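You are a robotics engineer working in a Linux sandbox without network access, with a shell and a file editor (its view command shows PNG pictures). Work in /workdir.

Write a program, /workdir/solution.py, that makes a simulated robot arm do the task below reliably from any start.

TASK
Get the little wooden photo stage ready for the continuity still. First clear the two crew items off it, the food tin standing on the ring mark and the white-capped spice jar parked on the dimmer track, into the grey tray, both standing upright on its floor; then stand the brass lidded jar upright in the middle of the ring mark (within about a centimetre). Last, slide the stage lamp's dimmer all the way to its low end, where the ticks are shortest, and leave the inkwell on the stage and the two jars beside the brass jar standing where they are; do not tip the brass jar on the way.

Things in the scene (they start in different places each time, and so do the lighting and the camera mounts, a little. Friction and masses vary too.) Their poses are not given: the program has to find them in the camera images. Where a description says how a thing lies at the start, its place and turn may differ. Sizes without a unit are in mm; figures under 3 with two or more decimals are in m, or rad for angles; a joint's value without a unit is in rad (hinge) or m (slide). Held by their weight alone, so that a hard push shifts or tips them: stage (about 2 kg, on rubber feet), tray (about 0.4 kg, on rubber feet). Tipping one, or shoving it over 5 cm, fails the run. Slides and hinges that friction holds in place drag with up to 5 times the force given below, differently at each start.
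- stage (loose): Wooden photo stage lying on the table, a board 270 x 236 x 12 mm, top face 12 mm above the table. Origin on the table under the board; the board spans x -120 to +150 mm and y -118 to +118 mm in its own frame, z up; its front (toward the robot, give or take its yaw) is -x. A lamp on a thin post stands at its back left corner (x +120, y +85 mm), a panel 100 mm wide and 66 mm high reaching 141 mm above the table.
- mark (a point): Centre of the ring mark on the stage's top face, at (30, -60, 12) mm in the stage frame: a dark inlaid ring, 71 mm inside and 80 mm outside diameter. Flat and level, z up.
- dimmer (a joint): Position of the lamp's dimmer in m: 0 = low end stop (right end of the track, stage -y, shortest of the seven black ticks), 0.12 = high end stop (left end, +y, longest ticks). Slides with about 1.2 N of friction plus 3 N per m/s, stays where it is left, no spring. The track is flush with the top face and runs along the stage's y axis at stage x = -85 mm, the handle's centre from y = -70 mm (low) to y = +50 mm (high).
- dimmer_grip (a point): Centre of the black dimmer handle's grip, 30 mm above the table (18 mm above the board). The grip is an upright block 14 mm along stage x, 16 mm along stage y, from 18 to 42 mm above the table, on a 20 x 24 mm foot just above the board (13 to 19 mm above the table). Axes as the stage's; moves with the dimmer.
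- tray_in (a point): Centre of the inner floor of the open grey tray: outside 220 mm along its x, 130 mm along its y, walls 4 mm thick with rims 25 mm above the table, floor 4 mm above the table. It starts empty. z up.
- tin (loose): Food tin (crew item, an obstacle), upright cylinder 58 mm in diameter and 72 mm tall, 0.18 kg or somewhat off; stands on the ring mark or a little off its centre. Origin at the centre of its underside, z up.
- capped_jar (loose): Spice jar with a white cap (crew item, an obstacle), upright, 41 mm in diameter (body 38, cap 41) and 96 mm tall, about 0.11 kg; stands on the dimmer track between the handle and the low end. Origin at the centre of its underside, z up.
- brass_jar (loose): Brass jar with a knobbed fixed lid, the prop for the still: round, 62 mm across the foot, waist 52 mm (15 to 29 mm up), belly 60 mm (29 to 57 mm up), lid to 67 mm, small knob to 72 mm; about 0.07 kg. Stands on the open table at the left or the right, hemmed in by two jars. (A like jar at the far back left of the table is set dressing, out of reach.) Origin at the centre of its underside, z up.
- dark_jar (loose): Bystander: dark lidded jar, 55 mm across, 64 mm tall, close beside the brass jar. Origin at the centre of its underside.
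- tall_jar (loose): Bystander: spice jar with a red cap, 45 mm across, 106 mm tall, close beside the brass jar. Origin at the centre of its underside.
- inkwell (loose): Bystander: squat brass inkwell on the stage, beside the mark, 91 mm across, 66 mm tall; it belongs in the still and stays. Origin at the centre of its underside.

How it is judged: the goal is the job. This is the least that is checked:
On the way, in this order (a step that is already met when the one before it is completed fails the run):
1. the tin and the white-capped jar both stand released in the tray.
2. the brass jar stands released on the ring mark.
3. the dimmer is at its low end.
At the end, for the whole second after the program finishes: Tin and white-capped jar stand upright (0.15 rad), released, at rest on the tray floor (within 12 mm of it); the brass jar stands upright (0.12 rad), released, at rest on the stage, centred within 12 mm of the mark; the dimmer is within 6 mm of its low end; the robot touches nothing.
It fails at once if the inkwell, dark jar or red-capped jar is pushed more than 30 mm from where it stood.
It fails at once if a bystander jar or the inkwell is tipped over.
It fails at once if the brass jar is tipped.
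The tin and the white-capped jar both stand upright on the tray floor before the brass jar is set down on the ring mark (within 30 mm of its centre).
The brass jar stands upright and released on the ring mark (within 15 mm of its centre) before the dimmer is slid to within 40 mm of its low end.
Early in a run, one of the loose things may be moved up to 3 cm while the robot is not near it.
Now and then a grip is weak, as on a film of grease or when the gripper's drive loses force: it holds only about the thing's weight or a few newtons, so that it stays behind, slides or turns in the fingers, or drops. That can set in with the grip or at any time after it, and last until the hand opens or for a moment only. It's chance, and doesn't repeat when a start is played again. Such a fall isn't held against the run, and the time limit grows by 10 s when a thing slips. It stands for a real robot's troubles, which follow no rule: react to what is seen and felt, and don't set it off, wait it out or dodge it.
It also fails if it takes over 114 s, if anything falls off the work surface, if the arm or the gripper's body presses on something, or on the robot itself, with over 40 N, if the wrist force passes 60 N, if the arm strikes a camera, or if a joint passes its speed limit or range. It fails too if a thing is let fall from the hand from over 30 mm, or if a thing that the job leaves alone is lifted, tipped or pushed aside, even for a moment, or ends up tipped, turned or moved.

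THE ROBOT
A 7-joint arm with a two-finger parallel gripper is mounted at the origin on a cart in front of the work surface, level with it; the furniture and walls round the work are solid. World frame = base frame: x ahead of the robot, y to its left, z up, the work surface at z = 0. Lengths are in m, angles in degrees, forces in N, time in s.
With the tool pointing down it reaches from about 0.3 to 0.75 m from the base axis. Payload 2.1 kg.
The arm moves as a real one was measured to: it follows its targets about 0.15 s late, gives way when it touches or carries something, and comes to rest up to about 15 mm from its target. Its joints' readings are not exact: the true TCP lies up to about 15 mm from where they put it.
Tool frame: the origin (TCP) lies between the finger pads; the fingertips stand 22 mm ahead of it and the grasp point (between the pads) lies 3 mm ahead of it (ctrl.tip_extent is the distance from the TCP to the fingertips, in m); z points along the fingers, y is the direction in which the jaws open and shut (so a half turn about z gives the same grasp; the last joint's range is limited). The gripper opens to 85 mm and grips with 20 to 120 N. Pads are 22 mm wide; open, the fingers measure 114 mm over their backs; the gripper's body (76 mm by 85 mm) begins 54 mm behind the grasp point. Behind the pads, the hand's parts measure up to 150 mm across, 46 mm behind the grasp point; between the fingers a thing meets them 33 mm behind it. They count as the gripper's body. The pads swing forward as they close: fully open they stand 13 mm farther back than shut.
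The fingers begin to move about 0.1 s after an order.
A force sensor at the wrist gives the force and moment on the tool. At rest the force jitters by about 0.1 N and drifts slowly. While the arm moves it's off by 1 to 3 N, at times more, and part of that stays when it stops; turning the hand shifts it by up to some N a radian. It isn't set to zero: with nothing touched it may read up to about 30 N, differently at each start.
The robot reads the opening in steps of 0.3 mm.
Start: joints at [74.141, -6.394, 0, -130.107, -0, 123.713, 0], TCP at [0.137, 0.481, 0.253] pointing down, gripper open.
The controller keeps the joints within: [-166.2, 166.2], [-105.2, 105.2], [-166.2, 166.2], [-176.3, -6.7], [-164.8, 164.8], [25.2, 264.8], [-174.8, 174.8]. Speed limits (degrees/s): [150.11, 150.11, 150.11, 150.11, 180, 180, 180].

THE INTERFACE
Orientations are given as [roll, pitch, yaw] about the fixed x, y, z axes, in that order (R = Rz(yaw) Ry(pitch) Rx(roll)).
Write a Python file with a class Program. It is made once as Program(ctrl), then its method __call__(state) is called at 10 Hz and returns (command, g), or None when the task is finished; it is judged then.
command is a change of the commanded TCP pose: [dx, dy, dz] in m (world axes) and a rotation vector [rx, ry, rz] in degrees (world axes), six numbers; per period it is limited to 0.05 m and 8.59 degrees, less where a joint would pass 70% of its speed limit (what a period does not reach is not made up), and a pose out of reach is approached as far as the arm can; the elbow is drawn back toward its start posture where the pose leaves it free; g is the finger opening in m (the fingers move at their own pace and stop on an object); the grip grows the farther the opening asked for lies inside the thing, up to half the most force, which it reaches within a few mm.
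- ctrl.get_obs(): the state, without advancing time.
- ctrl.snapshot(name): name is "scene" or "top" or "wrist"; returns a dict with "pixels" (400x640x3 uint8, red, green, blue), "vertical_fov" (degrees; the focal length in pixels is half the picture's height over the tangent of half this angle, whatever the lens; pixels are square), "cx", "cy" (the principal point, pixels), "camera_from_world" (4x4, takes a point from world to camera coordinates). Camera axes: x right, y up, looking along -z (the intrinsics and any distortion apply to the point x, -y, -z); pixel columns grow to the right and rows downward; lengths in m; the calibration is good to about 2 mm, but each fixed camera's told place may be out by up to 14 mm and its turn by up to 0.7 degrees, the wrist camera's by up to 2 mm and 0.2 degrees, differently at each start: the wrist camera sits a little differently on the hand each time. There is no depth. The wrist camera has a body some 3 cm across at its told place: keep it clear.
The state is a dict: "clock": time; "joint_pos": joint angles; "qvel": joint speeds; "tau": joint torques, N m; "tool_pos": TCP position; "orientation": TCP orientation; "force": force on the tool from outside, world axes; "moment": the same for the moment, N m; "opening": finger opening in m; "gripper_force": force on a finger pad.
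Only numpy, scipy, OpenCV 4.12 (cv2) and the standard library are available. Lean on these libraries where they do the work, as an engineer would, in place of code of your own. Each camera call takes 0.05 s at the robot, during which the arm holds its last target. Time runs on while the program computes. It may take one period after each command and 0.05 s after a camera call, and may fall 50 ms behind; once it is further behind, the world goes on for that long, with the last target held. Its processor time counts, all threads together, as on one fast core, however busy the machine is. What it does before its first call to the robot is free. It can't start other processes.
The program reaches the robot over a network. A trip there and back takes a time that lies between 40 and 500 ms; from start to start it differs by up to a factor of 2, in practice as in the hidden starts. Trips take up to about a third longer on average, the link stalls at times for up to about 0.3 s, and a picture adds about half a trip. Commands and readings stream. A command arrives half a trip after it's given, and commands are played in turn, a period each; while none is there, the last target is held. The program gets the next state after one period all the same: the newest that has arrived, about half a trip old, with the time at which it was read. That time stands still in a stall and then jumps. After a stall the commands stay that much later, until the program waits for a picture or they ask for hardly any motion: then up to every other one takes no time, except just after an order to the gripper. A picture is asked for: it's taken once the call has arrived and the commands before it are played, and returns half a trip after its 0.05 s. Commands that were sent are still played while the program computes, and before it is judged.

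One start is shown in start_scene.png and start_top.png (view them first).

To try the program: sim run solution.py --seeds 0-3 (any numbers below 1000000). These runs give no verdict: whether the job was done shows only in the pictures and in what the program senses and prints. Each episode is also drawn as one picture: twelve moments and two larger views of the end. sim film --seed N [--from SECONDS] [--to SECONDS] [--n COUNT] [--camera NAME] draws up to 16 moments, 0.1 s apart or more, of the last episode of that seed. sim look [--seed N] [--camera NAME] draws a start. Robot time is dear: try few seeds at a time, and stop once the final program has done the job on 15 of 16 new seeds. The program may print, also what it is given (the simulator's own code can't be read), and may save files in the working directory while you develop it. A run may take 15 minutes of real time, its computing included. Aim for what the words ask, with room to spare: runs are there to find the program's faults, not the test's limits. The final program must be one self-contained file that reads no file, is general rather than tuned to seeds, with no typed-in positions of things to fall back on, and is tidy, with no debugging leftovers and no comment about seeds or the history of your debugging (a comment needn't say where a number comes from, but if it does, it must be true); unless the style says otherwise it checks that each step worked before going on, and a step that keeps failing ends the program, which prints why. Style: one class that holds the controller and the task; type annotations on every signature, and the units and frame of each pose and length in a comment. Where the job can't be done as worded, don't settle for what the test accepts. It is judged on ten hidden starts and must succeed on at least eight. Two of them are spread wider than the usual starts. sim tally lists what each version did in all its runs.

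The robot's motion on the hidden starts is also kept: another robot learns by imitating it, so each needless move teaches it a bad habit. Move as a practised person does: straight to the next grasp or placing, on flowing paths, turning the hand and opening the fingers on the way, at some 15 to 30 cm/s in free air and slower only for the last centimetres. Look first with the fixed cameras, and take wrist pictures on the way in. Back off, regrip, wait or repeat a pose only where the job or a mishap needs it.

View /workdir/start_scene.png

View /workdir/start_top.png

```bash
cd /workdir; ls -la; sim --help; sim run --help; sim look --help; sim film --help; nproc; python3 -c "import cv2,scipy,numpy;print(cv2.__version__,scipy.__version__,numpy.__version__)"
```

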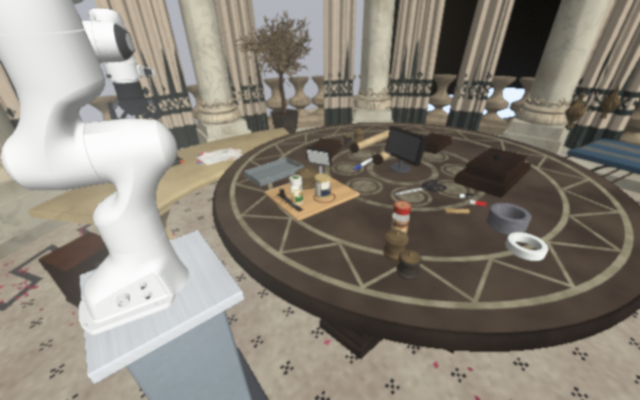

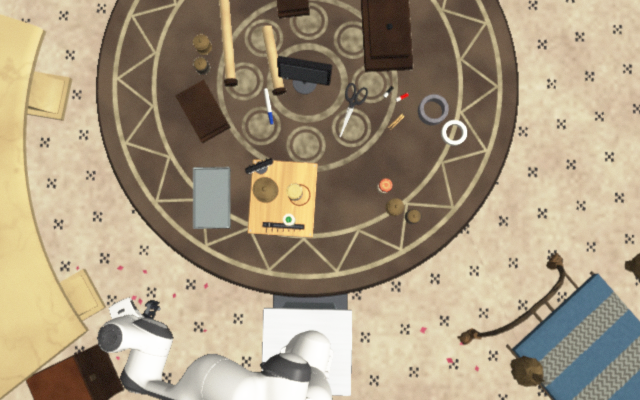

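```text
total 740
drwxr-xr-x  3 agent agent   4096 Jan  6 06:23 .
drwxr-xr-x 23 root  root    4096 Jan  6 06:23 ..
drwxr-xr-x  2 agent agent   4096 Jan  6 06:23 pics
-rw-r--r--  1 agent agent 317716 Jan  1  1970 start_scene.png
-rw-r--r--  1 agent agent 423037 Jan  1  1970 start_top.png
usage: sim [-h] {run,look,film,tally} ...

positional arguments:
  {run,look,film,tally}

options:
  -h, --help            show this help message and exit
usage: sim run [-h] [--seeds SEEDS] [--film] program

positional arguments:
  program

options:
  -h, --help     show this help message and exit
  --seeds SEEDS
  --film
usage: sim look [-h] [--seed SEED] [--camera CAMERA]

options:
  -h, --help       show this help message and exit
  --seed SEED
  --camera CAMERA
usage: sim film [-h] [--seed SEED] [--from START] [--to STOP] [--n N]
                [--camera CAMERA]

options:
  -h, --help       show this help message and exit
  --seed SEED
  --from START
  --to STOP
  --n N
  --camera CAMERA
4
4.12.0 1.16.1 2.3.5
```

```bash
cd /workdir; ls pics; for s in 0 1; do sim look --seed $s --camera top; done; sim look --seed 0; sim look --seed 0 --camera wrist; ls -la pics; python3 -c "import matplotlib; print(matplotlib.__version__)"; pip list 2>/dev/null
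```

```text
picture: /workdir/pics/look_1.png
picture: /workdir/pics/look_2.png
picture: /workdir/pics/look_3.png
picture: /workdir/pics/look_4.png
total 1436
drwxr-xr-x 2 agent agent   4096 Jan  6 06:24 .
drwxr-xr-x 3 agent agent   4096 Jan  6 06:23 ..
-rw-r--r-- 1 agent agent 425923 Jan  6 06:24 look_1.png
-rw-r--r-- 1 agent agent 428903 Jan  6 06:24 look_2.png
-rw-r--r-- 1 agent agent 312464 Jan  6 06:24 look_3.png
-rw-r--r-- 1 agent agent 289893 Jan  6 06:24 look_4.png
Traceback (most recent call last):
  File "<string>", line 1, in <module>
    import matplotlib; print(matplotlib.__version__)
    ^^^^^^^^^^^^^^^^^
ModuleNotFoundError: No module named 'matplotlib'
```

```bash
cd /workdir; for s in 2 3 4 5 6 7 8 9 10 11; do sim look --seed $s --camera top; done; python3 -c "
import cv2,numpy as np
ids=[1,2]+list(range(5,15))
ims=[cv2.resize(cv2.imread(f'pics/look_{i}.png')[120:290,150:470],None,fx=2,fy=2,interpolation=cv2.INTER_CUBIC) for i in ids]
cv2.imwrite('m.png',np.vstack([np.hstack(ims[i*3:i*3+3]) for i in range(4)]))"
```

View /workdir/m.png

View /workdir/pics/look_4.png

```text
picture: /workdir/pics/look_5.png
picture: /workdir/pics/look_6.png
picture: /workdir/pics/look_7.png
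picture: /workdir/pics/look_8.png
picture: /workdir/pics/look_9.png
picture: /workdir/pics/look_10.png
picture: /workdir/pics/look_11.png
picture: /workdir/pics/look_12.png
picture: /workdir/pics/look_13.png
picture: /workdir/pics/look_14.png
```

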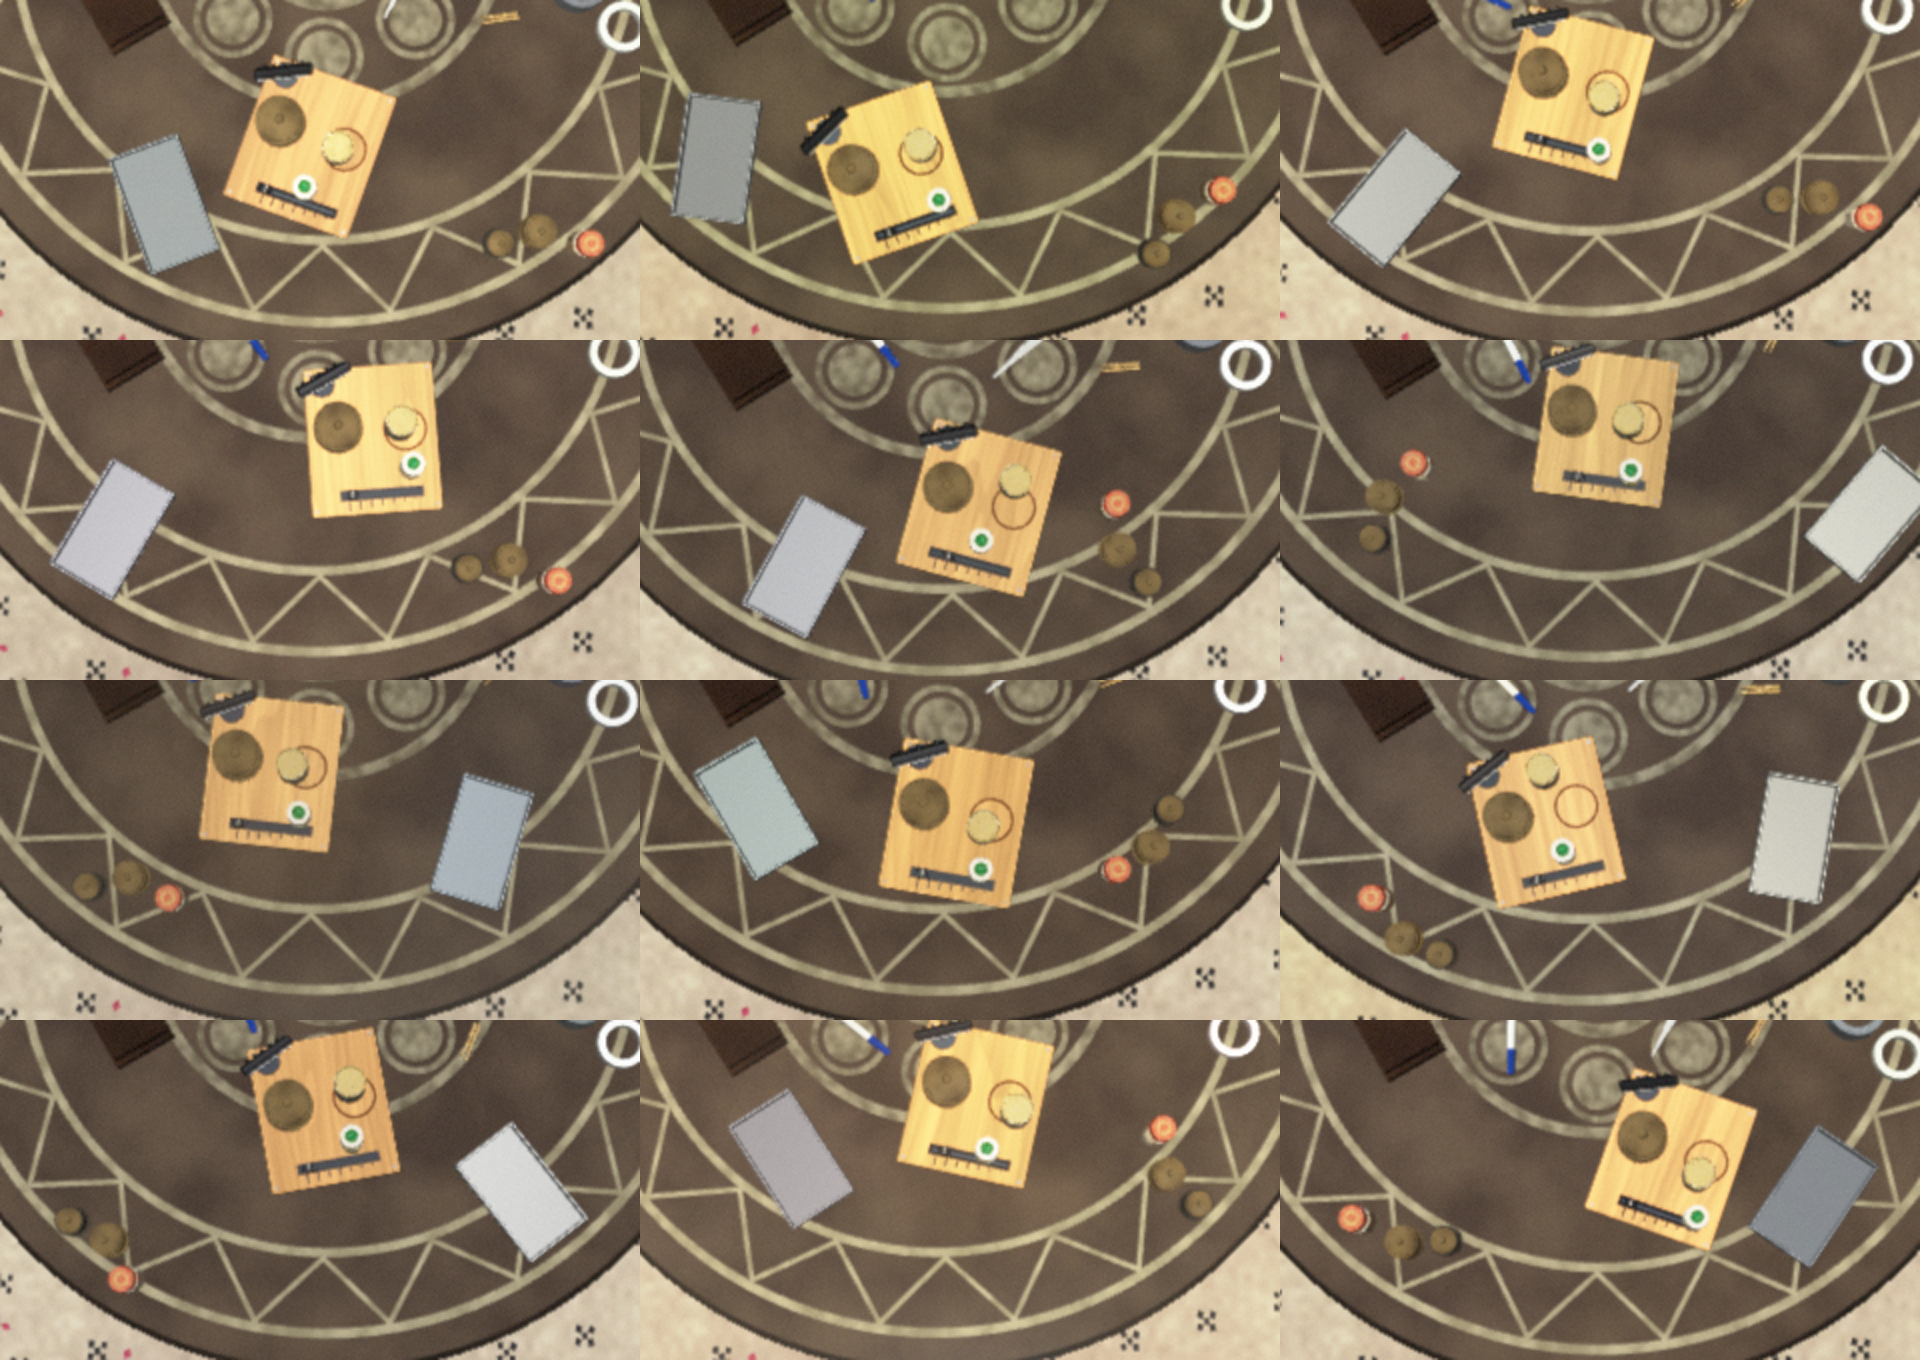

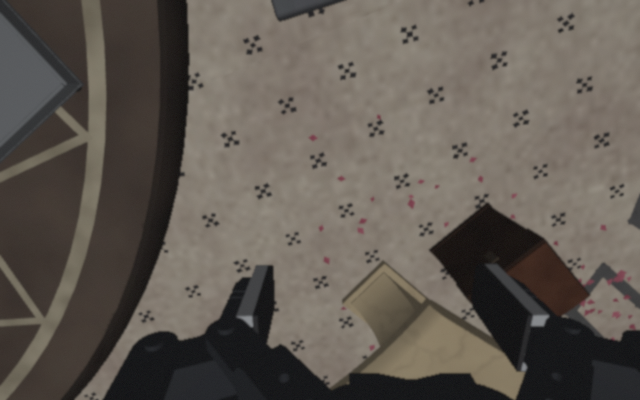

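```bash
cd /workdir; mkdir -p data; cat > probe.py <<'E'
import numpy as np, pickle, time, os
from scipy.spatial.transform import Rotation as R
class Program:
    def __init__(s, ctrl):
        s.c=ctrl; s.log=[]; s.snaps=[]; s.gen=None
        print([a for a in dir(ctrl) if not a.startswith('_')], ctrl.tip_extent)
    def snap(s,n):
        a=s.c.get_obs(); d=s.c.snapshot(n); b=s.c.get_obs()
        s.snaps.append((n,d,a,b)); print(n,a['clock'],b['clock'],{k:v for k,v in d.items() if k not in('pixels','camera_from_world')}); print(np.round(np.linalg.inv(d['camera_from_world']),4))
    def move(s,p,yaw,T,g=.085):
        p0=s.p.copy(); y0=s.yaw; n=int(T*10)
        for i in range(1,n+1):
            u=i/n; u=u*u*(3-2*u)
            q=p0+(np.array(p)-p0)*u; y=y0+(yaw-y0)*u
            d=list(q-s.p)+[0,0,y-s.yaw]; s.p=q; s.yaw=y
            yield d,g
    def wait(s,n,g=.085):
        for i in range(n): yield [0]*6,g
    def run(s):
        print(s.st)
        s.p=np.array(s.st['tool_pos']); s.yaw=s.st['orientation'][2]; y0=s.yaw
        for n in('top','scene','wrist'): s.snap(n)
        yield from s.move([.42,.25,.22],y0-45,1.8); s.snap('wrist')
        yield from s.move([.45,0,.2],y0-74,1.5); yield from s.wait(10); s.snap('wrist'); s.snap('top'); s.snap('scene'); print(s.st,s.p)
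        yield from s.move([.45,0,.2],y0-74+90,1.5); yield from s.wait(10); s.snap('wrist'); print(s.st,s.p)
        yield from s.move([.38,-.33,.18],y0-74-40,2.5); yield from s.wait(10); s.snap('wrist');print(s.st,s.p)
        yield from s.wait(12,0.0); s.snap('wrist')
        yield from s.wait(12,0.06); s.snap('wrist')
    def __call__(s,st):
        s.st=st
        if s.gen is None: s.gen=s.run()
        r=next(s.gen,None)
        s.log.append((st,r,s.p.copy(),s.yaw))
        if r is None:
            pickle.dump((s.log,s.snaps),open(f'/workdir/data/probe{len(os.listdir("/workdir/data"))}.pkl','wb'))
        return r
E
time sim run probe.py --seeds 0; ls data
```

```text
seed 0: ran (17.12 s)
  peaks (forces smoothed over 0.04 s; joint_speed as a share of its limit): {'wrist_N': 1.35, 'joint_speed': 0.47}
  printed:
    ['PlanningError', 'get_obs', 'snapshot', 'tip_extent'] 0.022
    {'clock': 0.0, 'joint_pos': array([ 7.41405897e+01, -6.08351742e+00,  4.21441744e-04, -1.30067647e+02,
           -1.37410674e-05,  1.23721465e+02,  2.69357981e-04]), 'qvel': array([-0.0478537 , -0.05700136, -0.05062226, -0.0381652 ,  0.00941834,
            0.07466768,  0.02827305]), 'tau': array([ -0.04932299, -28.09198334,  -0.09371894,  23.54637668,
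             0.65968987,   2.56192201,  -0.04370817]), 'tool_pos': array([0.13660412, 0.4808581 , 0.25092941]), 'orientation': array([179.99994271,   0.26266438,  74.14074687]), 'force': array([ 2.56910254,  4.83607064, -8.0939277 ]), 'moment': array([ 0.12174718, -0.16144944, -0.05971986]), 'gripper_force': 0.0, 'opening': 0.085428}
    top 0.0 0.1917 {'vertical_fov': 41.1642434256246, 'cx': 317.29221333713224, 'cy': 206.20884900382626}
    [[-3.0000e-03  9.9770e-01 -6.7400e-02  4.0830e-01]
     [-1.0000e+00 -3.0000e-03  7.0000e-04 -2.0000e-04]
     [ 5.0000e-04  6.7400e-02  9.9770e-01  1.9184e+00]
     [ 0.0000e+00  0.0000e+00  0.0000e+00  1.0000e+00]]
    scene 0.1917 0.4583 {'vertical_fov': 70.9983988146844, 'cx': 320.7518415182936, 'cy': 200.7692787646131}
    [[ 0.761   0.3327 -0.5569  0.0065]
     [-0.6478  0.3438 -0.6798 -0.6478]
     [-0.0347  0.8781  0.4771  0.4856]
     [ 0.      0.      0.      1.    ]]
    wrist 0.4583 0.7167 {'vertical_fov': 60.82077154515186, 'cx': 322.4276896107106, 'cy': 199.31693955910703}
    [[-9.619e-01 -2.609e-01 -8.120e-02  1.355e-01]
     [ 2.733e-01 -9.183e-01 -2.864e-01  4.014e-01]
     [ 2.000e-04 -2.977e-01  9.547e-01  3.717e-01]
     [ 0.000e+00  0.000e+00  0.000e+00  1.000e+00]]
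    wrist 2.5333 2.8583 {'vertical_fov': 60.82077154515186, 'cx': 322.4276896107106, 'cy': 199.31693955910703}
    [[-0.5295 -0.8115 -0.2472  0.356 ]
     [ 0.8483 -0.5051 -0.1591  0.1921]
     [ 0.0043 -0.294   0.9558  0.3425]
     [ 0.      0.      0.      1.    ]]
    wrist 5.3583 5.6917 {'vertical_fov': 60.82077154515186, 'cx': 322.4276896107106, 'cy': 199.31693955910703}
    [[-0.0229 -0.9584 -0.2846  0.3733]
     [ 0.9997 -0.0248  0.0032 -0.0232]
     [-0.0101 -0.2845  0.9586  0.3244]
     [ 0.      0.      0.      1.    ]]
    top 5.6917 5.95 {'vertical_fov': 41.1642434256246, 'cx': 317.29221333713224, 'cy': 206.20884900382626}
    [[-3.0000e-03  9.9770e-01 -6.7400e-02  4.0830e-01]
     [-1.0000e+00 -3.0000e-03  7.0000e-04 -2.0000e-04]
     [ 5.0000e-04  6.7400e-02  9.9770e-01  1.9184e+00]
     [ 0.0000e+00  0.0000e+00  0.0000e+00  1.0000e+00]]
    scene 5.95 6.2 {'vertical_fov': 70.9983988146844, 'cx': 320.7518415182936, 'cy': 200.7692787646131}
    [[ 0.761   0.3327 -0.5569  0.0065]
     [-0.6478  0.3438 -0.6798 -0.6478]
     [-0.0347  0.8781  0.4771  0.4856]
     [ 0.      0.      0.      1.    ]]
    {'clock': 5.3583, 'joint_pos': array([  17.07924077,  -10.77546087,  -17.0365409 , -142.40385394,
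             -4.77028813,  130.92914   ,    2.17346662]), 'qvel': array([-5.81973406e+00,  8.04377938e-02,  6.06113483e+00, -2.57569934e-01,
           -2.77981650e-03,  8.21127109e-02,  1.84907474e-03]), 'tau': array([ -0.72268761, -22.6171155 ,   1.91768648,  21.42535468,
             1.34922551,   3.05283292,   0.3840448 ]), 'tool_pos': array([ 0.44793493, -0.00173739,  0.20227935]), 'orientation': array([179.55606077,   1.06925946,   1.34030962]), 'force': array([ 4.0896506 ,  3.24026999, -8.0439335 ]), 'moment': array([ 0.07797285, -0.16113954, -0.0392054 ]), 'gripper_force': 0.0, 'opening': 0.085089} [0.45 0.   0.2 ]
    wrist 8.7 8.975 {'vertical_fov': 60.82077154515186, 'cx': 322.4276896107106, 'cy': 199.31693955910703}
    [[-0.9996 -0.027   0.0122  0.4688]
     [ 0.0223 -0.9572 -0.2884 -0.0775]
     [ 0.0195 -0.288   0.9574  0.3229]
     [ 0.      0.      0.      1.    ]]
    {'clock': 8.7, 'joint_pos': array([  12.52733783,  -10.54799848,  -12.34354722, -142.48093314,
             -4.04164411,  130.97662202,  -85.63323433]), 'qvel': array([-4.19876328,  0.18570908,  4.25644433, -0.04928426,  1.06168489,
           -0.01390891, -0.83816567]), 'tau': array([ -0.77638393, -23.29933739,   1.53878846,  21.6798532 ,
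             1.41561755,   3.25985654,  -0.41795864]), 'tool_pos': array([ 0.44744154, -0.00153672,  0.20180353]), 'orientation': array([-178.90117012,    0.84017898,   88.73215733]), 'force': array([ 1.97779237,  4.87262631, -8.0085745 ]), 'moment': array([ 0.10474874, -0.15180551, -0.06421781]), 'gripper_force': 0.0, 'opening': 0.085089} [0.45 0.   0.2 ]
    wrist 12.475 12.7583 {'vertical_fov': 60.82077154515186, 'cx': 322.4276896107106, 'cy': 199.31693955910703}
    [[ 0.6318 -0.742  -0.2242  0.3038]
     [ 0.775   0.6015  0.1938 -0.296 ]
     [-0.009  -0.2962  0.9551  0.3013]
     [ 0.      0.      0.      1.    ]]
    {'clock': 12.475, 'joint_pos': array([ -29.93738914,   -0.25008201,  -11.11792635, -134.74253575,
             -0.80892201,  134.1574178 ,   -1.29463732]), 'qvel': array([-3.74991286e+00,  1.53687943e-02,  3.81294097e+00, -9.07296876e-04,
            6.55354725e-02, -1.69621200e-02, -7.06479534e-03]), 'tau': array([ -0.56070811, -29.35253971,   0.80595536,  22.90342654,
             1.4406894 ,   2.81462718,   0.44996576]), 'tool_pos': array([ 0.37547819, -0.32918642,  0.18015112]), 'orientation': array([179.47909222,   0.35395182, -39.19679576]), 'force': array([ 3.66186717,  1.91442299, -8.05072642]), 'moment': array([ 0.05298668, -0.108919  , -0.00578816]), 'gripper_force': 0.0, 'opening': 0.085089} [ 0.38 -0.33  0.18]
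    wrist 13.9667 14.25 {'vertical_fov': 60.82077154515186, 'cx': 322.4276896107106, 'cy': 199.31693955910703}
    [[ 0.632  -0.7419 -0.2241  0.3038]
     [ 0.775   0.6015  0.194  -0.296 ]
     [-0.0091 -0.2962  0.9551  0.3013]
     [ 0.      0.      0.      1.    ]]
    wrist 15.45 15.7417 {'vertical_fov': 60.82077154515186, 'cx': 322.4276896107106, 'cy': 199.31693955910703}
    [[ 0.632  -0.7419 -0.224   0.3038]
     [ 0.7749  0.6015  0.1941 -0.296 ]
     [-0.0093 -0.2962  0.9551  0.3013]
     [ 0.      0.      0.      1.    ]]
seed 0 drawn, picture: /workdir/pics/film_1_0.png
1 run
probe0.pkl

real	0m53.135s
user	0m0.041s
sys	0m0.020s
```

```bash
cd /workdir; python3 -c "
import pickle,cv2,numpy as np
from scipy.spatial.transform import Rotation as R
np.set_printoptions(precision=4,suppress=True,linewidth=200)
log,sn=pickle.load(open('data/probe0.pkl','rb'))
w=[s for s in sn if s[0]=='wrist'][1:]
ims=[s[1]['pixels'][...,::-1] for s in w]
cv2.imwrite('m.png',np.vstack([np.hstack(ims[i*3:i*3+3]) for i in range(2)]))
for n,d,a,b in w:
  T=np.eye(4);T[:3,:3]=R.from_euler('xyz',b['orientation'],degrees=True).as_matrix();T[:3,3]=b['tool_pos']
  M=np.linalg.inv(d['camera_from_world']@T);print(M[:3,3],R.from_matrix(M[:3,:3]).as_euler('xyz',degrees=True))
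for st,r,p,y in log: print(round(st['clock'],3),st['tool_pos'],p,st['orientation'].round(1),round(y,1),st['force'].round(1),round(st['opening'],4),st['gripper_force'])
"
```

View /workdir/m.png

View /workdir/pics/film_1_0.png

```text
[-0.0807  0.0155 -0.1216] [162.316    0.2243 -91.0942]
[-0.0773  0.0209 -0.1205] [162.4188   0.0547 -90.1023]
[-0.0773  0.0207 -0.1205] [162.4194   0.0049 -90.0001]
[-0.0773  0.0207 -0.1205] [162.4184   0.0112 -90.0036]
[-0.0773  0.0207 -0.1205] [162.4186   0.0105 -90.0017]
[-0.0773  0.0207 -0.1205] [162.4184   0.0102 -90.0011]
0.0 [0.1366 0.4809 0.2509] [0.1391 0.4788 0.2507] [180.    0.3  74.1] 73.7 [ 2.6  4.8 -8.1] 0.0854 0.0
0.833 [0.1366 0.4809 0.2509] [0.1463 0.4729 0.2499] [-180.     0.3   74.1] 72.6 [ 2.5  4.7 -8. ] 0.0854 0.0
0.933 [0.1366 0.4809 0.2509] [0.1576 0.4638 0.2486] [180.    0.3  74.1] 70.8 [ 2.5  4.8 -8.2] 0.0854 0.0
1.042 [0.1366 0.4809 0.2509] [0.1724 0.4517 0.247 ] [180.    0.3  74.1] 68.5 [ 2.4  4.8 -8. ] 0.0851 0.0
1.125 [0.1379 0.4804 0.2508] [0.1901 0.4373 0.2451] [-180.     0.3   74. ] 65.7 [ 1.4  5.5 -8. ] 0.0851 0.0
1.242 [0.1465 0.4761 0.249 ] [0.2101 0.421  0.2429] [-179.9    0.5   72.9] 62.5 [ 0.8  6.2 -8. ] 0.0851 0.0
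1.325 [0.1564 0.4702 0.2466] [0.2318 0.4033 0.2405] [-179.9    0.8   71.6] 59.0 [ 1.5  5.5 -8.5] 0.0851 0.0
1.433 [0.1706 0.4602 0.244 ] [0.2548 0.3846 0.238 ] [-179.8    1.2   69.6] 55.4 [ 2.1  4.9 -8.6] 0.0851 0.0
1.533 [0.1877 0.4464 0.2422] [0.2783 0.3654 0.2355] [-179.7    1.5   67.2] 51.6 [ 1.2  6.3 -8.7] 0.0851 0.0
1.633 [0.2085 0.4289 0.2407] [0.3018 0.3463 0.2329] [-179.7    1.8   64.3] 47.9 [ 2.6  5.3 -7. ] 0.0851 0.0
1.733 [0.2308 0.4094 0.2392] [0.3248 0.3276 0.2304] [-179.6    1.9   61.1] 44.3 [ 3.7  6.  -8.1] 0.0851 0.0
1.833 [0.2538 0.3895 0.2373] [0.3465 0.3099 0.228 ] [-179.6    1.9   57.8] 40.8 [ 2.8  5.2 -8.1] 0.0851 0.0
1.933 [0.2769 0.3695 0.2349] [0.3665 0.2935 0.2258] [-179.6    1.8   54.3] 37.6 [ 4.2  4.9 -7.7] 0.0851 0.0
2.033 [0.3001 0.3496 0.2325] [0.3842 0.2791 0.2239] [-179.6    1.7   50.7] 34.8 [ 4.6  5.4 -8.1] 0.0851 0.0
2.142 [0.3239 0.3281 0.2308] [0.399  0.2671 0.2223] [-179.5    1.4   46.9] 32.5 [ 2.5  5.5 -8.1] 0.0851 0.0
2.217 [0.3392 0.3138 0.2303] [0.4103 0.2579 0.2211] [-179.4    1.2   44.2] 30.7 [ 2.6  3.5 -7.5] 0.0851 0.0
2.333 [0.3607 0.293  0.2286] [0.4175 0.2521 0.2203] [-179.3    0.9   40.4] 29.5 [ 4.2  5.6 -7.8] 0.0851 0.0
2.442 [0.3778 0.276  0.2256] [0.42 0.25 0.22] [-179.3    0.6   37.3] 29.1 [ 3.7  4.7 -9.3] 0.0851 0.0
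2.533 [0.3907 0.2645 0.2236] [0.4204 0.2468 0.2197] [-179.4    0.5   35.1] 28.8 [ 2.   3.4 -8.1] 0.0851 0.0
2.958 [0.4169 0.2464 0.2196] [0.4215 0.2379 0.219 ] [179.9   0.6  30.6] 27.7 [ 3.9  4.3 -8.1] 0.0851 0.0
3.058 [0.4167 0.2469 0.2196] [0.4231 0.224  0.2179] [179.9   0.6  30.6] 26.1 [ 4.   4.3 -8.2] 0.0851 0.0
3.158 [0.4167 0.2469 0.2196] [0.4253 0.2061 0.2165] [179.9   0.6  30.5] 24.1 [ 3.6  4.3 -8.6] 0.0851 0.0
3.258 [0.418  0.2448 0.2197] [0.4278 0.1852 0.2148] [179.9   0.6  30.1] 21.6 [ 3.6  5.1 -8. ] 0.0851 0.0
3.358 [0.4216 0.2381 0.2194] [0.4306 0.162  0.213 ] [179.9   0.7  29.2] 18.9 [ 3.4  4.2 -8.1] 0.0851 0.0
3.458 [0.4258 0.2257 0.2172] [0.4335 0.1375 0.211 ] [179.9   1.   27.7] 16.1 [ 3.9  5.2 -7.7] 0.0851 0.0
3.533 [0.4284 0.213  0.2145] [0.4365 0.1125 0.209 ] [180.    1.3  26.2] 13.2 [ 4.7  4.9 -9.5] 0.0851 0.0
3.658 [0.432  0.1869 0.211 ] [0.4394 0.088  0.207 ] [-180.     1.9   23.3] 10.3 [ 3.2  4.1 -9.2] 0.0851 0.0
3.758 [0.4349 0.1625 0.2096] [0.4422 0.0648 0.2052] [-180.     2.    20.7] 7.7 [ 4.7  4.  -7.4] 0.0851 0.0
3.85 [0.4372 0.139  0.2087] [0.4447 0.0439 0.2035] [-179.9    2.    18.2] 5.2 [ 5.1  3.7 -7.9] 0.0851 0.0
3.95 [0.4393 0.1133 0.2075] [0.4469 0.026  0.2021] [-179.9    1.9   15.3] 3.2 [ 4.1  4.3 -8.6] 0.0851 0.0
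4.058 [0.4415 0.0864 0.2058] [0.4485 0.0121 0.201 ] [-179.8    1.8   12.3] 1.5 [ 4.3  2.9 -6.9] 0.0851 0.0
4.158 [0.4435 0.0633 0.2041] [0.4496 0.0032 0.2003] [-179.8    1.7    9.5] 0.5 [ 4.3  1.  -8.7] 0.0851 0.0
4.258 [0.4455 0.0426 0.2026] [0.45 0.   0.2 ] [-179.7    1.6    6.9] 0.1 [ 4.4  2.1 -7.5] 0.0851 0.0
4.358 [0.4469 0.0251 0.2018] [0.45 0.   0.2 ] [-179.7    1.5    4.7] 0.1 [ 4.   2.7 -9. ] 0.0851 0.0
4.45 [0.4477 0.0126 0.2015] [0.45 0.   0.2 ] [-179.7    1.4    3.1] 0.1 [ 4.6  3.  -8.9] 0.0851 0.0
4.558 [0.4483 0.0027 0.2015] [0.45 0.   0.2 ] [-179.7    1.3    1.8] 0.1 [ 4.6  3.2 -8.7] 0.0851 0.0
4.642 [ 0.4485 -0.0011  0.2015] [0.45 0.   0.2 ] [-179.7    1.2    1.3] 0.1 [ 4.5  2.5 -8.4] 0.0851 0.0
4.75 [ 0.4484 -0.0016  0.2015] [0.45 0.   0.2 ] [-179.7    1.2    1.3] 0.1 [ 4.   2.7 -8. ] 0.0851 0.0
4.858 [ 0.4483 -0.0003  0.2017] [0.45 0.   0.2 ] [-179.9    1.2    1.4] 0.1 [ 4.2  3.1 -8.4] 0.0851 0.0
4.958 [0.4482 0.     0.2018] [0.45 0.   0.2 ] [-180.     1.1    1.4] 0.1 [ 4.1  3.4 -8.3] 0.0851 0.0
5.05 [ 0.4482 -0.0005  0.2019] [0.45 0.   0.2 ] [179.9   1.1   1.4] 0.1 [ 4.1  3.1 -8.2] 0.0851 0.0
5.158 [ 0.4481 -0.0012  0.2021] [0.45 0.   0.2 ] [179.8   1.1   1.3] 0.1 [ 3.7  2.8 -8.6] 0.0851 0.0
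5.258 [ 0.448  -0.0016  0.2022] [0.45 0.   0.2 ] [179.7   1.1   1.3] 0.1 [ 4.1  2.9 -8. ] 0.0851 0.0
5.358 [ 0.4479 -0.0017  0.2023] [0.45 0.   0.2 ] [179.6   1.1   1.3] 1.3 [ 4.1  3.2 -8. ] 0.0851 0.0
6.283 [ 0.4479 -0.0022  0.2022] [0.45 0.   0.2 ] [179.3   1.1   1.2] 4.5 [ 4.   3.2 -8.4] 0.0851 0.0
6.4 [ 0.4479 -0.0022  0.2022] [0.45 0.   0.2 ] [179.3   1.1   1.2] 9.5 [ 4.2  3.1 -8.3] 0.0851 0.0
6.5 [ 0.4479 -0.0022  0.2022] [0.45 0.   0.2 ] [179.3   1.1   1.2] 15.9 [ 4.1  3.1 -8.3] 0.0851 0.0
6.583 [ 0.4479 -0.0018  0.2023] [0.45 0.   0.2 ] [179.3   1.    1.4] 23.5 [ 4.   2.9 -8.2] 0.0851 0.0
6.692 [ 0.4479 -0.0012  0.2023] [0.45 0.   0.2 ] [179.3   1.1   3.2] 31.8 [ 5.   3.4 -8. ] 0.0851 0.0
6.8 [ 0.4479 -0.0012  0.2023] [0.45 0.   0.2 ] [179.3   1.1   7.2] 40.6 [ 3.8  3.1 -8.4] 0.0851 0.0
6.9 [ 0.4479 -0.0016  0.2023] [0.45 0.   0.2 ] [179.4   1.2  12.6] 49.6 [ 3.6  3.3 -6.9] 0.0851 0.0
7.0 [ 0.4479 -0.0017  0.2023] [0.45 0.   0.2 ] [179.6   1.2  19.4] 58.5 [ 4.   3.9 -7.9] 0.0851 0.0
7.1 [ 0.4479 -0.0017  0.2023] [0.45 0.   0.2 ] [179.8   1.3  27.1] 66.8 [ 4.1  4.3 -7.5] 0.0851 0.0
7.2 [ 0.4479 -0.0017  0.2022] [0.45 0.   0.2 ] [179.9   1.3  35.3] 74.4 [ 3.3  4.3 -8. ] 0.0851 0.0
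7.3 [ 0.4478 -0.0017  0.2022] [0.45 0.   0.2 ] [-179.9    1.3   43.7] 80.8 [ 3.4  4.3 -8.5] 0.0851 0.0
7.4 [ 0.4478 -0.0017  0.2022] [0.45 0.   0.2 ] [-179.7    1.3   52.2] 85.8 [ 3.   5.  -7.2] 0.0851 0.0
7.492 [ 0.4478 -0.0019  0.2021] [0.45 0.   0.2 ] [-179.5    1.2   59.9] 89.0 [ 2.8  5.3 -7.3] 0.0851 0.0
7.6 [ 0.4477 -0.0023  0.2021] [0.45 0.   0.2 ] [-179.3    1.1   68.3] 90.1 [ 2.7  5.1 -8.7] 0.0851 0.0
7.692 [ 0.4477 -0.0025  0.202 ] [0.45 0.   0.2 ] [-179.2    1.    74.6] 90.1 [ 1.9  5.2 -7.8] 0.0851 0.0
7.792 [ 0.4476 -0.0025  0.202 ] [0.45 0.   0.2 ] [-179.1    0.9   80.4] 90.1 [ 2.4  5.5 -7.9] 0.0851 0.0
7.892 [ 0.4476 -0.0025  0.2019] [0.45 0.   0.2 ] [-179.     0.9   84.6] 90.1 [ 2.5  5.5 -7.8] 0.0851 0.0
8.0 [ 0.4475 -0.0025  0.2019] [0.45 0.   0.2 ] [-179.     0.8   87.1] 90.1 [ 1.7  4.9 -8.1] 0.0851 0.0
8.092 [ 0.4475 -0.0024  0.2018] [0.45 0.   0.2 ] [-178.9    0.8   88. ] 90.1 [ 2.   5.2 -7.9] 0.0851 0.0
8.183 [ 0.4475 -0.0021  0.2018] [0.45 0.   0.2 ] [-178.9    0.8   88.4] 90.1 [ 2.   5.  -8.1] 0.0851 0.0
8.292 [ 0.4475 -0.0015  0.2018] [0.45 0.   0.2 ] [-178.9    0.8   88.6] 90.1 [ 2.   5.  -8.1] 0.0851 0.0
8.383 [ 0.4475 -0.0013  0.2018] [0.45 0.   0.2 ] [-178.9    0.8   88.7] 90.1 [ 1.8  5.  -7.9] 0.0851 0.0
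8.5 [ 0.4475 -0.0014  0.2018] [0.45 0.   0.2 ] [-178.9    0.8   88.7] 90.1 [ 2.  5. -8.] 0.0851 0.0
8.592 [ 0.4475 -0.0015  0.2018] [0.45 0.   0.2 ] [-178.9    0.8   88.7] 90.1 [ 1.9  4.9 -8. ] 0.0851 0.0
8.7 [ 0.4474 -0.0015  0.2018] [ 0.4497 -0.0015  0.1999] [-178.9    0.8   88.7] 89.5 [ 2.   4.9 -8. ] 0.0851 0.0
9.075 [ 0.4474 -0.0015  0.2018] [ 0.4487 -0.006   0.1996] [-178.9    0.8   88.7] 87.8 [ 1.9  4.8 -8. ] 0.0851 0.0
9.183 [ 0.4474 -0.0016  0.2017] [ 0.4472 -0.0131  0.1992] [-178.9    0.8   88.7] 85.0 [ 1.8  4.9 -8. ] 0.0851 0.0
9.267 [ 0.4474 -0.0017  0.2017] [ 0.4452 -0.0226  0.1986] [-178.9    0.8   88.7] 81.2 [ 2.1  5.1 -7.9] 0.0851 0.0
9.383 [ 0.4472 -0.003   0.2016] [ 0.4427 -0.0343  0.1979] [-178.9    0.8   88.5] 76.6 [ 2.1  5.4 -8. ] 0.0851 0.0
9.45 [ 0.4469 -0.005   0.2014] [ 0.4398 -0.0479  0.1971] [-178.8    0.8   88.1] 71.3 [ 2.1  5.7 -7.6] 0.0851 0.0
9.558 [ 0.4458 -0.0115  0.2005] [ 0.4366 -0.0631  0.1962] [-178.7    0.6   86.9] 65.3 [ 2.5  5.5 -8.2] 0.0851 0.0
9.683 [ 0.4438 -0.0236  0.1991] [ 0.4331 -0.0797  0.1952] [-178.5    0.7   83.5] 58.7 [ 2.8  5.1 -7.7] 0.0851 0.0
9.783 [ 0.4419 -0.035   0.1978] [ 0.4293 -0.0975  0.1941] [-178.5    0.7   79.5] 51.7 [ 2.3  5.6 -8.1] 0.0851 0.0
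9.883 [ 0.4395 -0.048   0.1964] [ 0.4254 -0.1162  0.193 ] [-178.4    0.8   74.7] 44.4 [ 2.   5.  -8.3] 0.0851 0.0
9.983 [ 0.4367 -0.0627  0.1951] [ 0.4213 -0.1354  0.1918] [-178.4    0.9   69.1] 36.8 [ 1.4  6.4 -8.9] 0.0851 0.0
10.075 [ 0.4337 -0.0775  0.194 ] [ 0.4171 -0.1551  0.1906] [-178.5    1.    63.5] 29.0 [ 3.   6.4 -8.5] 0.0851 0.0
10.158 [ 0.4305 -0.0918  0.1933] [ 0.4129 -0.1749  0.1894] [-178.6    1.1   58. ] 21.2 [ 2.5  6.5 -9.5] 0.0851 0.0
10.283 [ 0.4251 -0.1147  0.1926] [ 0.4087 -0.1946  0.1882] [-178.8    1.1   49.1] 13.5 [ 2.6  4.2 -8.4] 0.0851 0.0
10.375 [ 0.4205 -0.1321  0.1925] [ 0.4046 -0.2138  0.187 ] [-178.9    1.1   42.3] 5.9 [ 3.6  4.  -8.9] 0.0851 0.0
10.483 [ 0.4147 -0.1528  0.1927] [ 0.4007 -0.2325  0.1859] [-179.2    1.    34.1] -1.4 [ 4.7  3.9 -7.6] 0.0851 0.0
10.583 [ 0.4088 -0.1717  0.1919] [ 0.3969 -0.2503  0.1848] [-179.4    0.8   26.4] -8.4 [ 3.8  3.7 -7.1] 0.0851 0.0
10.683 [ 0.4028 -0.1903  0.1902] [ 0.3934 -0.2669  0.1838] [-179.7    0.7   18.7] -15.0 [ 4.8  3.4 -6.3] 0.0851 0.0
10.767 [ 0.3984 -0.2059  0.1891] [ 0.3902 -0.2821  0.1829] [-179.9    0.7   12.4] -21.0 [ 2.8  2.7 -7.6] 0.0851 0.0
10.883 [ 0.3935 -0.2278  0.1883] [ 0.3873 -0.2957  0.1821] [179.8   0.6   3.7] -26.3 [ 4.2  2.7 -7.5] 0.0851 0.0
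10.983 [ 0.3898 -0.2456  0.1875] [ 0.3848 -0.3074  0.1814] [179.7   0.6  -3.4] -30.9 [ 4.4  2.4 -8.1] 0.0851 0.0
11.075 [ 0.3866 -0.2609  0.1865] [ 0.3828 -0.3169  0.1808] [179.6   0.6  -9.6] -34.7 [ 4.2  2.7 -9.2] 0.0851 0.0
11.183 [ 0.3832 -0.2776  0.1853] [ 0.3813 -0.324   0.1804] [179.6   0.5 -16.4] -37.5 [ 3.2  3.  -9.2] 0.0851 0.0
11.275 [ 0.3808 -0.2903  0.1843] [ 0.3803 -0.3285  0.1801] [179.5   0.5 -21.7] -39.3 [ 3.4  2.2 -7.5] 0.0851 0.0
11.367 [ 0.3787 -0.3015  0.1834] [ 0.38 -0.33  0.18] [179.5   0.5 -26.3] -39.9 [ 3.7  1.4 -8.2] 0.0851 0.0
11.483 [ 0.3767 -0.3134  0.1823] [ 0.38 -0.33  0.18] [179.5   0.4 -31.3] -39.9 [ 3.9  1.8 -9.2] 0.0851 0.0
11.583 [ 0.3755 -0.3213  0.1815] [ 0.38 -0.33  0.18] [179.4   0.4 -34.7] -39.9 [ 3.5  1.8 -8.4] 0.0851 0.0
11.683 [ 0.3747 -0.3267  0.1809] [ 0.38 -0.33  0.18] [179.4   0.4 -37. ] -39.9 [ 3.8  0.8 -7.4] 0.0851 0.0
11.783 [ 0.3745 -0.3295  0.1804] [ 0.38 -0.33  0.18] [179.4   0.4 -38.3] -39.9 [ 4.   1.1 -8.1] 0.0851 0.0
11.883 [ 0.3749 -0.3298  0.1801] [ 0.38 -0.33  0.18] [179.5   0.4 -38.9] -39.9 [ 3.7  1.4 -8.4] 0.0851 0.0
11.983 [ 0.3755 -0.3291  0.1801] [ 0.38 -0.33  0.18] [179.5   0.4 -39.1] -39.9 [ 4.1  1.8 -8.1] 0.0851 0.0
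12.083 [ 0.3757 -0.3289  0.1801] [ 0.38 -0.33  0.18] [179.5   0.4 -39.1] -39.9 [ 3.9  1.7 -8.2] 0.0851 0.0
12.192 [ 0.3756 -0.3291  0.1801] [ 0.38 -0.33  0.18] [179.5   0.4 -39.2] -39.9 [ 3.9  1.7 -8.3] 0.0851 0.0
12.258 [ 0.3755 -0.3292  0.1801] [ 0.38 -0.33  0.18] [179.5   0.4 -39.2] -39.9 [ 3.8  1.9 -8.2] 0.0851 0.0
12.383 [ 0.3754 -0.3292  0.1801] [ 0.38 -0.33  0.18] [179.5   0.4 -39.2] -39.9 [ 3.7  2.  -8.2] 0.0851 0.0
12.475 [ 0.3755 -0.3292  0.1802] [ 0.38 -0.33  0.18] [179.5   0.4 -39.2] -39.9 [ 3.7  1.9 -8.1] 0.0851 0.0
12.842 [ 0.3755 -0.3292  0.1802] [ 0.38 -0.33  0.18] [179.5   0.4 -39.2] -39.9 [ 3.9  1.9 -8.1] 0.0851 0.0
12.967 [ 0.3754 -0.3292  0.1802] [ 0.38 -0.33  0.18] [179.5   0.4 -39.2] -39.9 [ 3.9  1.7 -8.1] 0.0851 0.0
13.058 [ 0.3755 -0.3292  0.1802] [ 0.38 -0.33  0.18] [179.5   0.4 -39.2] -39.9 [ 3.9  1.8 -8.2] 0.0793 0.0
13.133 [ 0.3755 -0.3292  0.1802] [ 0.38 -0.33  0.18] [179.5   0.4 -39.2] -39.9 [ 3.8  1.9 -8. ] 0.0695 0.0
13.267 [ 0.3755 -0.3292  0.1802] [ 0.38 -0.33  0.18] [179.5   0.4 -39.2] -39.9 [ 3.9  1.9 -8.2] 0.0498 0.0
13.367 [ 0.3755 -0.3292  0.1802] [ 0.38 -0.33  0.18] [179.5   0.4 -39.2] -39.9 [ 3.8  1.9 -8.2] 0.0342 0.0
13.458 [ 0.3755 -0.3292  0.1802] [ 0.38 -0.33  0.18] [179.5   0.4 -39.2] -39.9 [ 3.8  1.9 -8.2] 0.0197 0.0
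13.567 [ 0.3755 -0.3292  0.1802] [ 0.38 -0.33  0.18] [179.5   0.4 -39.2] -39.9 [ 3.7  1.9 -8.2] 0.0031 0.0
13.658 [ 0.3755 -0.3292  0.1802] [ 0.38 -0.33  0.18] [179.5   0.4 -39.2] -39.9 [ 3.9  1.8 -8.1] 0.0 0.0
13.758 [ 0.3755 -0.3292  0.1802] [ 0.38 -0.33  0.18] [179.5   0.4 -39.2] -39.9 [ 3.8  1.8 -8.2] 0.0 0.0
13.867 [ 0.3755 -0.3292  0.1802] [ 0.38 -0.33  0.18] [179.5   0.4 -39.2] -39.9 [ 3.8  1.8 -8.1] 0.0 0.0
13.967 [ 0.3755 -0.3292  0.1802] [ 0.38 -0.33  0.18] [179.5   0.4 -39.2] -39.9 [ 3.7  1.8 -8.1] 0.0 0.0
14.367 [ 0.3754 -0.3292  0.1802] [ 0.38 -0.33  0.18] [179.5   0.4 -39.2] -39.9 [ 3.7  1.9 -8.1] 0.0 0.0
14.467 [ 0.3754 -0.3293  0.1802] [ 0.38 -0.33  0.18] [179.5   0.3 -39.2] -39.9 [ 3.8  1.7 -8.1] 0.0 0.0
14.558 [ 0.3755 -0.3292  0.1802] [ 0.38 -0.33  0.18] [179.5   0.3 -39.2] -39.9 [ 3.8  1.7 -8. ] 0.0058 0.0
14.65 [ 0.3755 -0.3292  0.1802] [ 0.38 -0.33  0.18] [179.5   0.3 -39.2] -39.9 [ 3.7  1.7 -8.1] 0.0197 0.0
14.767 [ 0.3755 -0.3292  0.1802] [ 0.38 -0.33  0.18] [179.5   0.3 -39.2] -39.9 [ 3.9  1.8 -8.1] 0.037 0.0
14.867 [ 0.3755 -0.3292  0.1802] [ 0.38 -0.33  0.18] [179.5   0.3 -39.2] -39.9 [ 3.7  1.9 -8.2] 0.0519 0.0
14.967 [ 0.3755 -0.3292  0.1802] [ 0.38 -0.33  0.18] [179.5   0.3 -39.2] -39.9 [ 3.7  1.7 -8.1] 0.06 0.0
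15.067 [ 0.3755 -0.3292  0.1802] [ 0.38 -0.33  0.18] [179.5   0.3 -39.2] -39.9 [ 3.7  1.9 -8.2] 0.06 0.0
15.15 [ 0.3755 -0.3292  0.1802] [ 0.38 -0.33  0.18] [179.5   0.3 -39.2] -39.9 [ 3.6  1.8 -8.2] 0.06 0.0
15.258 [ 0.3755 -0.3292  0.1802] [ 0.38 -0.33  0.18] [179.5   0.3 -39.2] -39.9 [ 3.7  1.7 -8.2] 0.06 0.0
15.367 [ 0.3755 -0.3292  0.1802] [ 0.38 -0.33  0.18] [179.5   0.3 -39.2] -39.9 [ 3.7  1.9 -8.3] 0.06 0.0
15.45 [ 0.3755 -0.3292  0.1802] [ 0.38 -0.33  0.18] [179.5   0.3 -39.2] -39.9 [ 3.8  1.8 -8.1] 0.06 0.0
```

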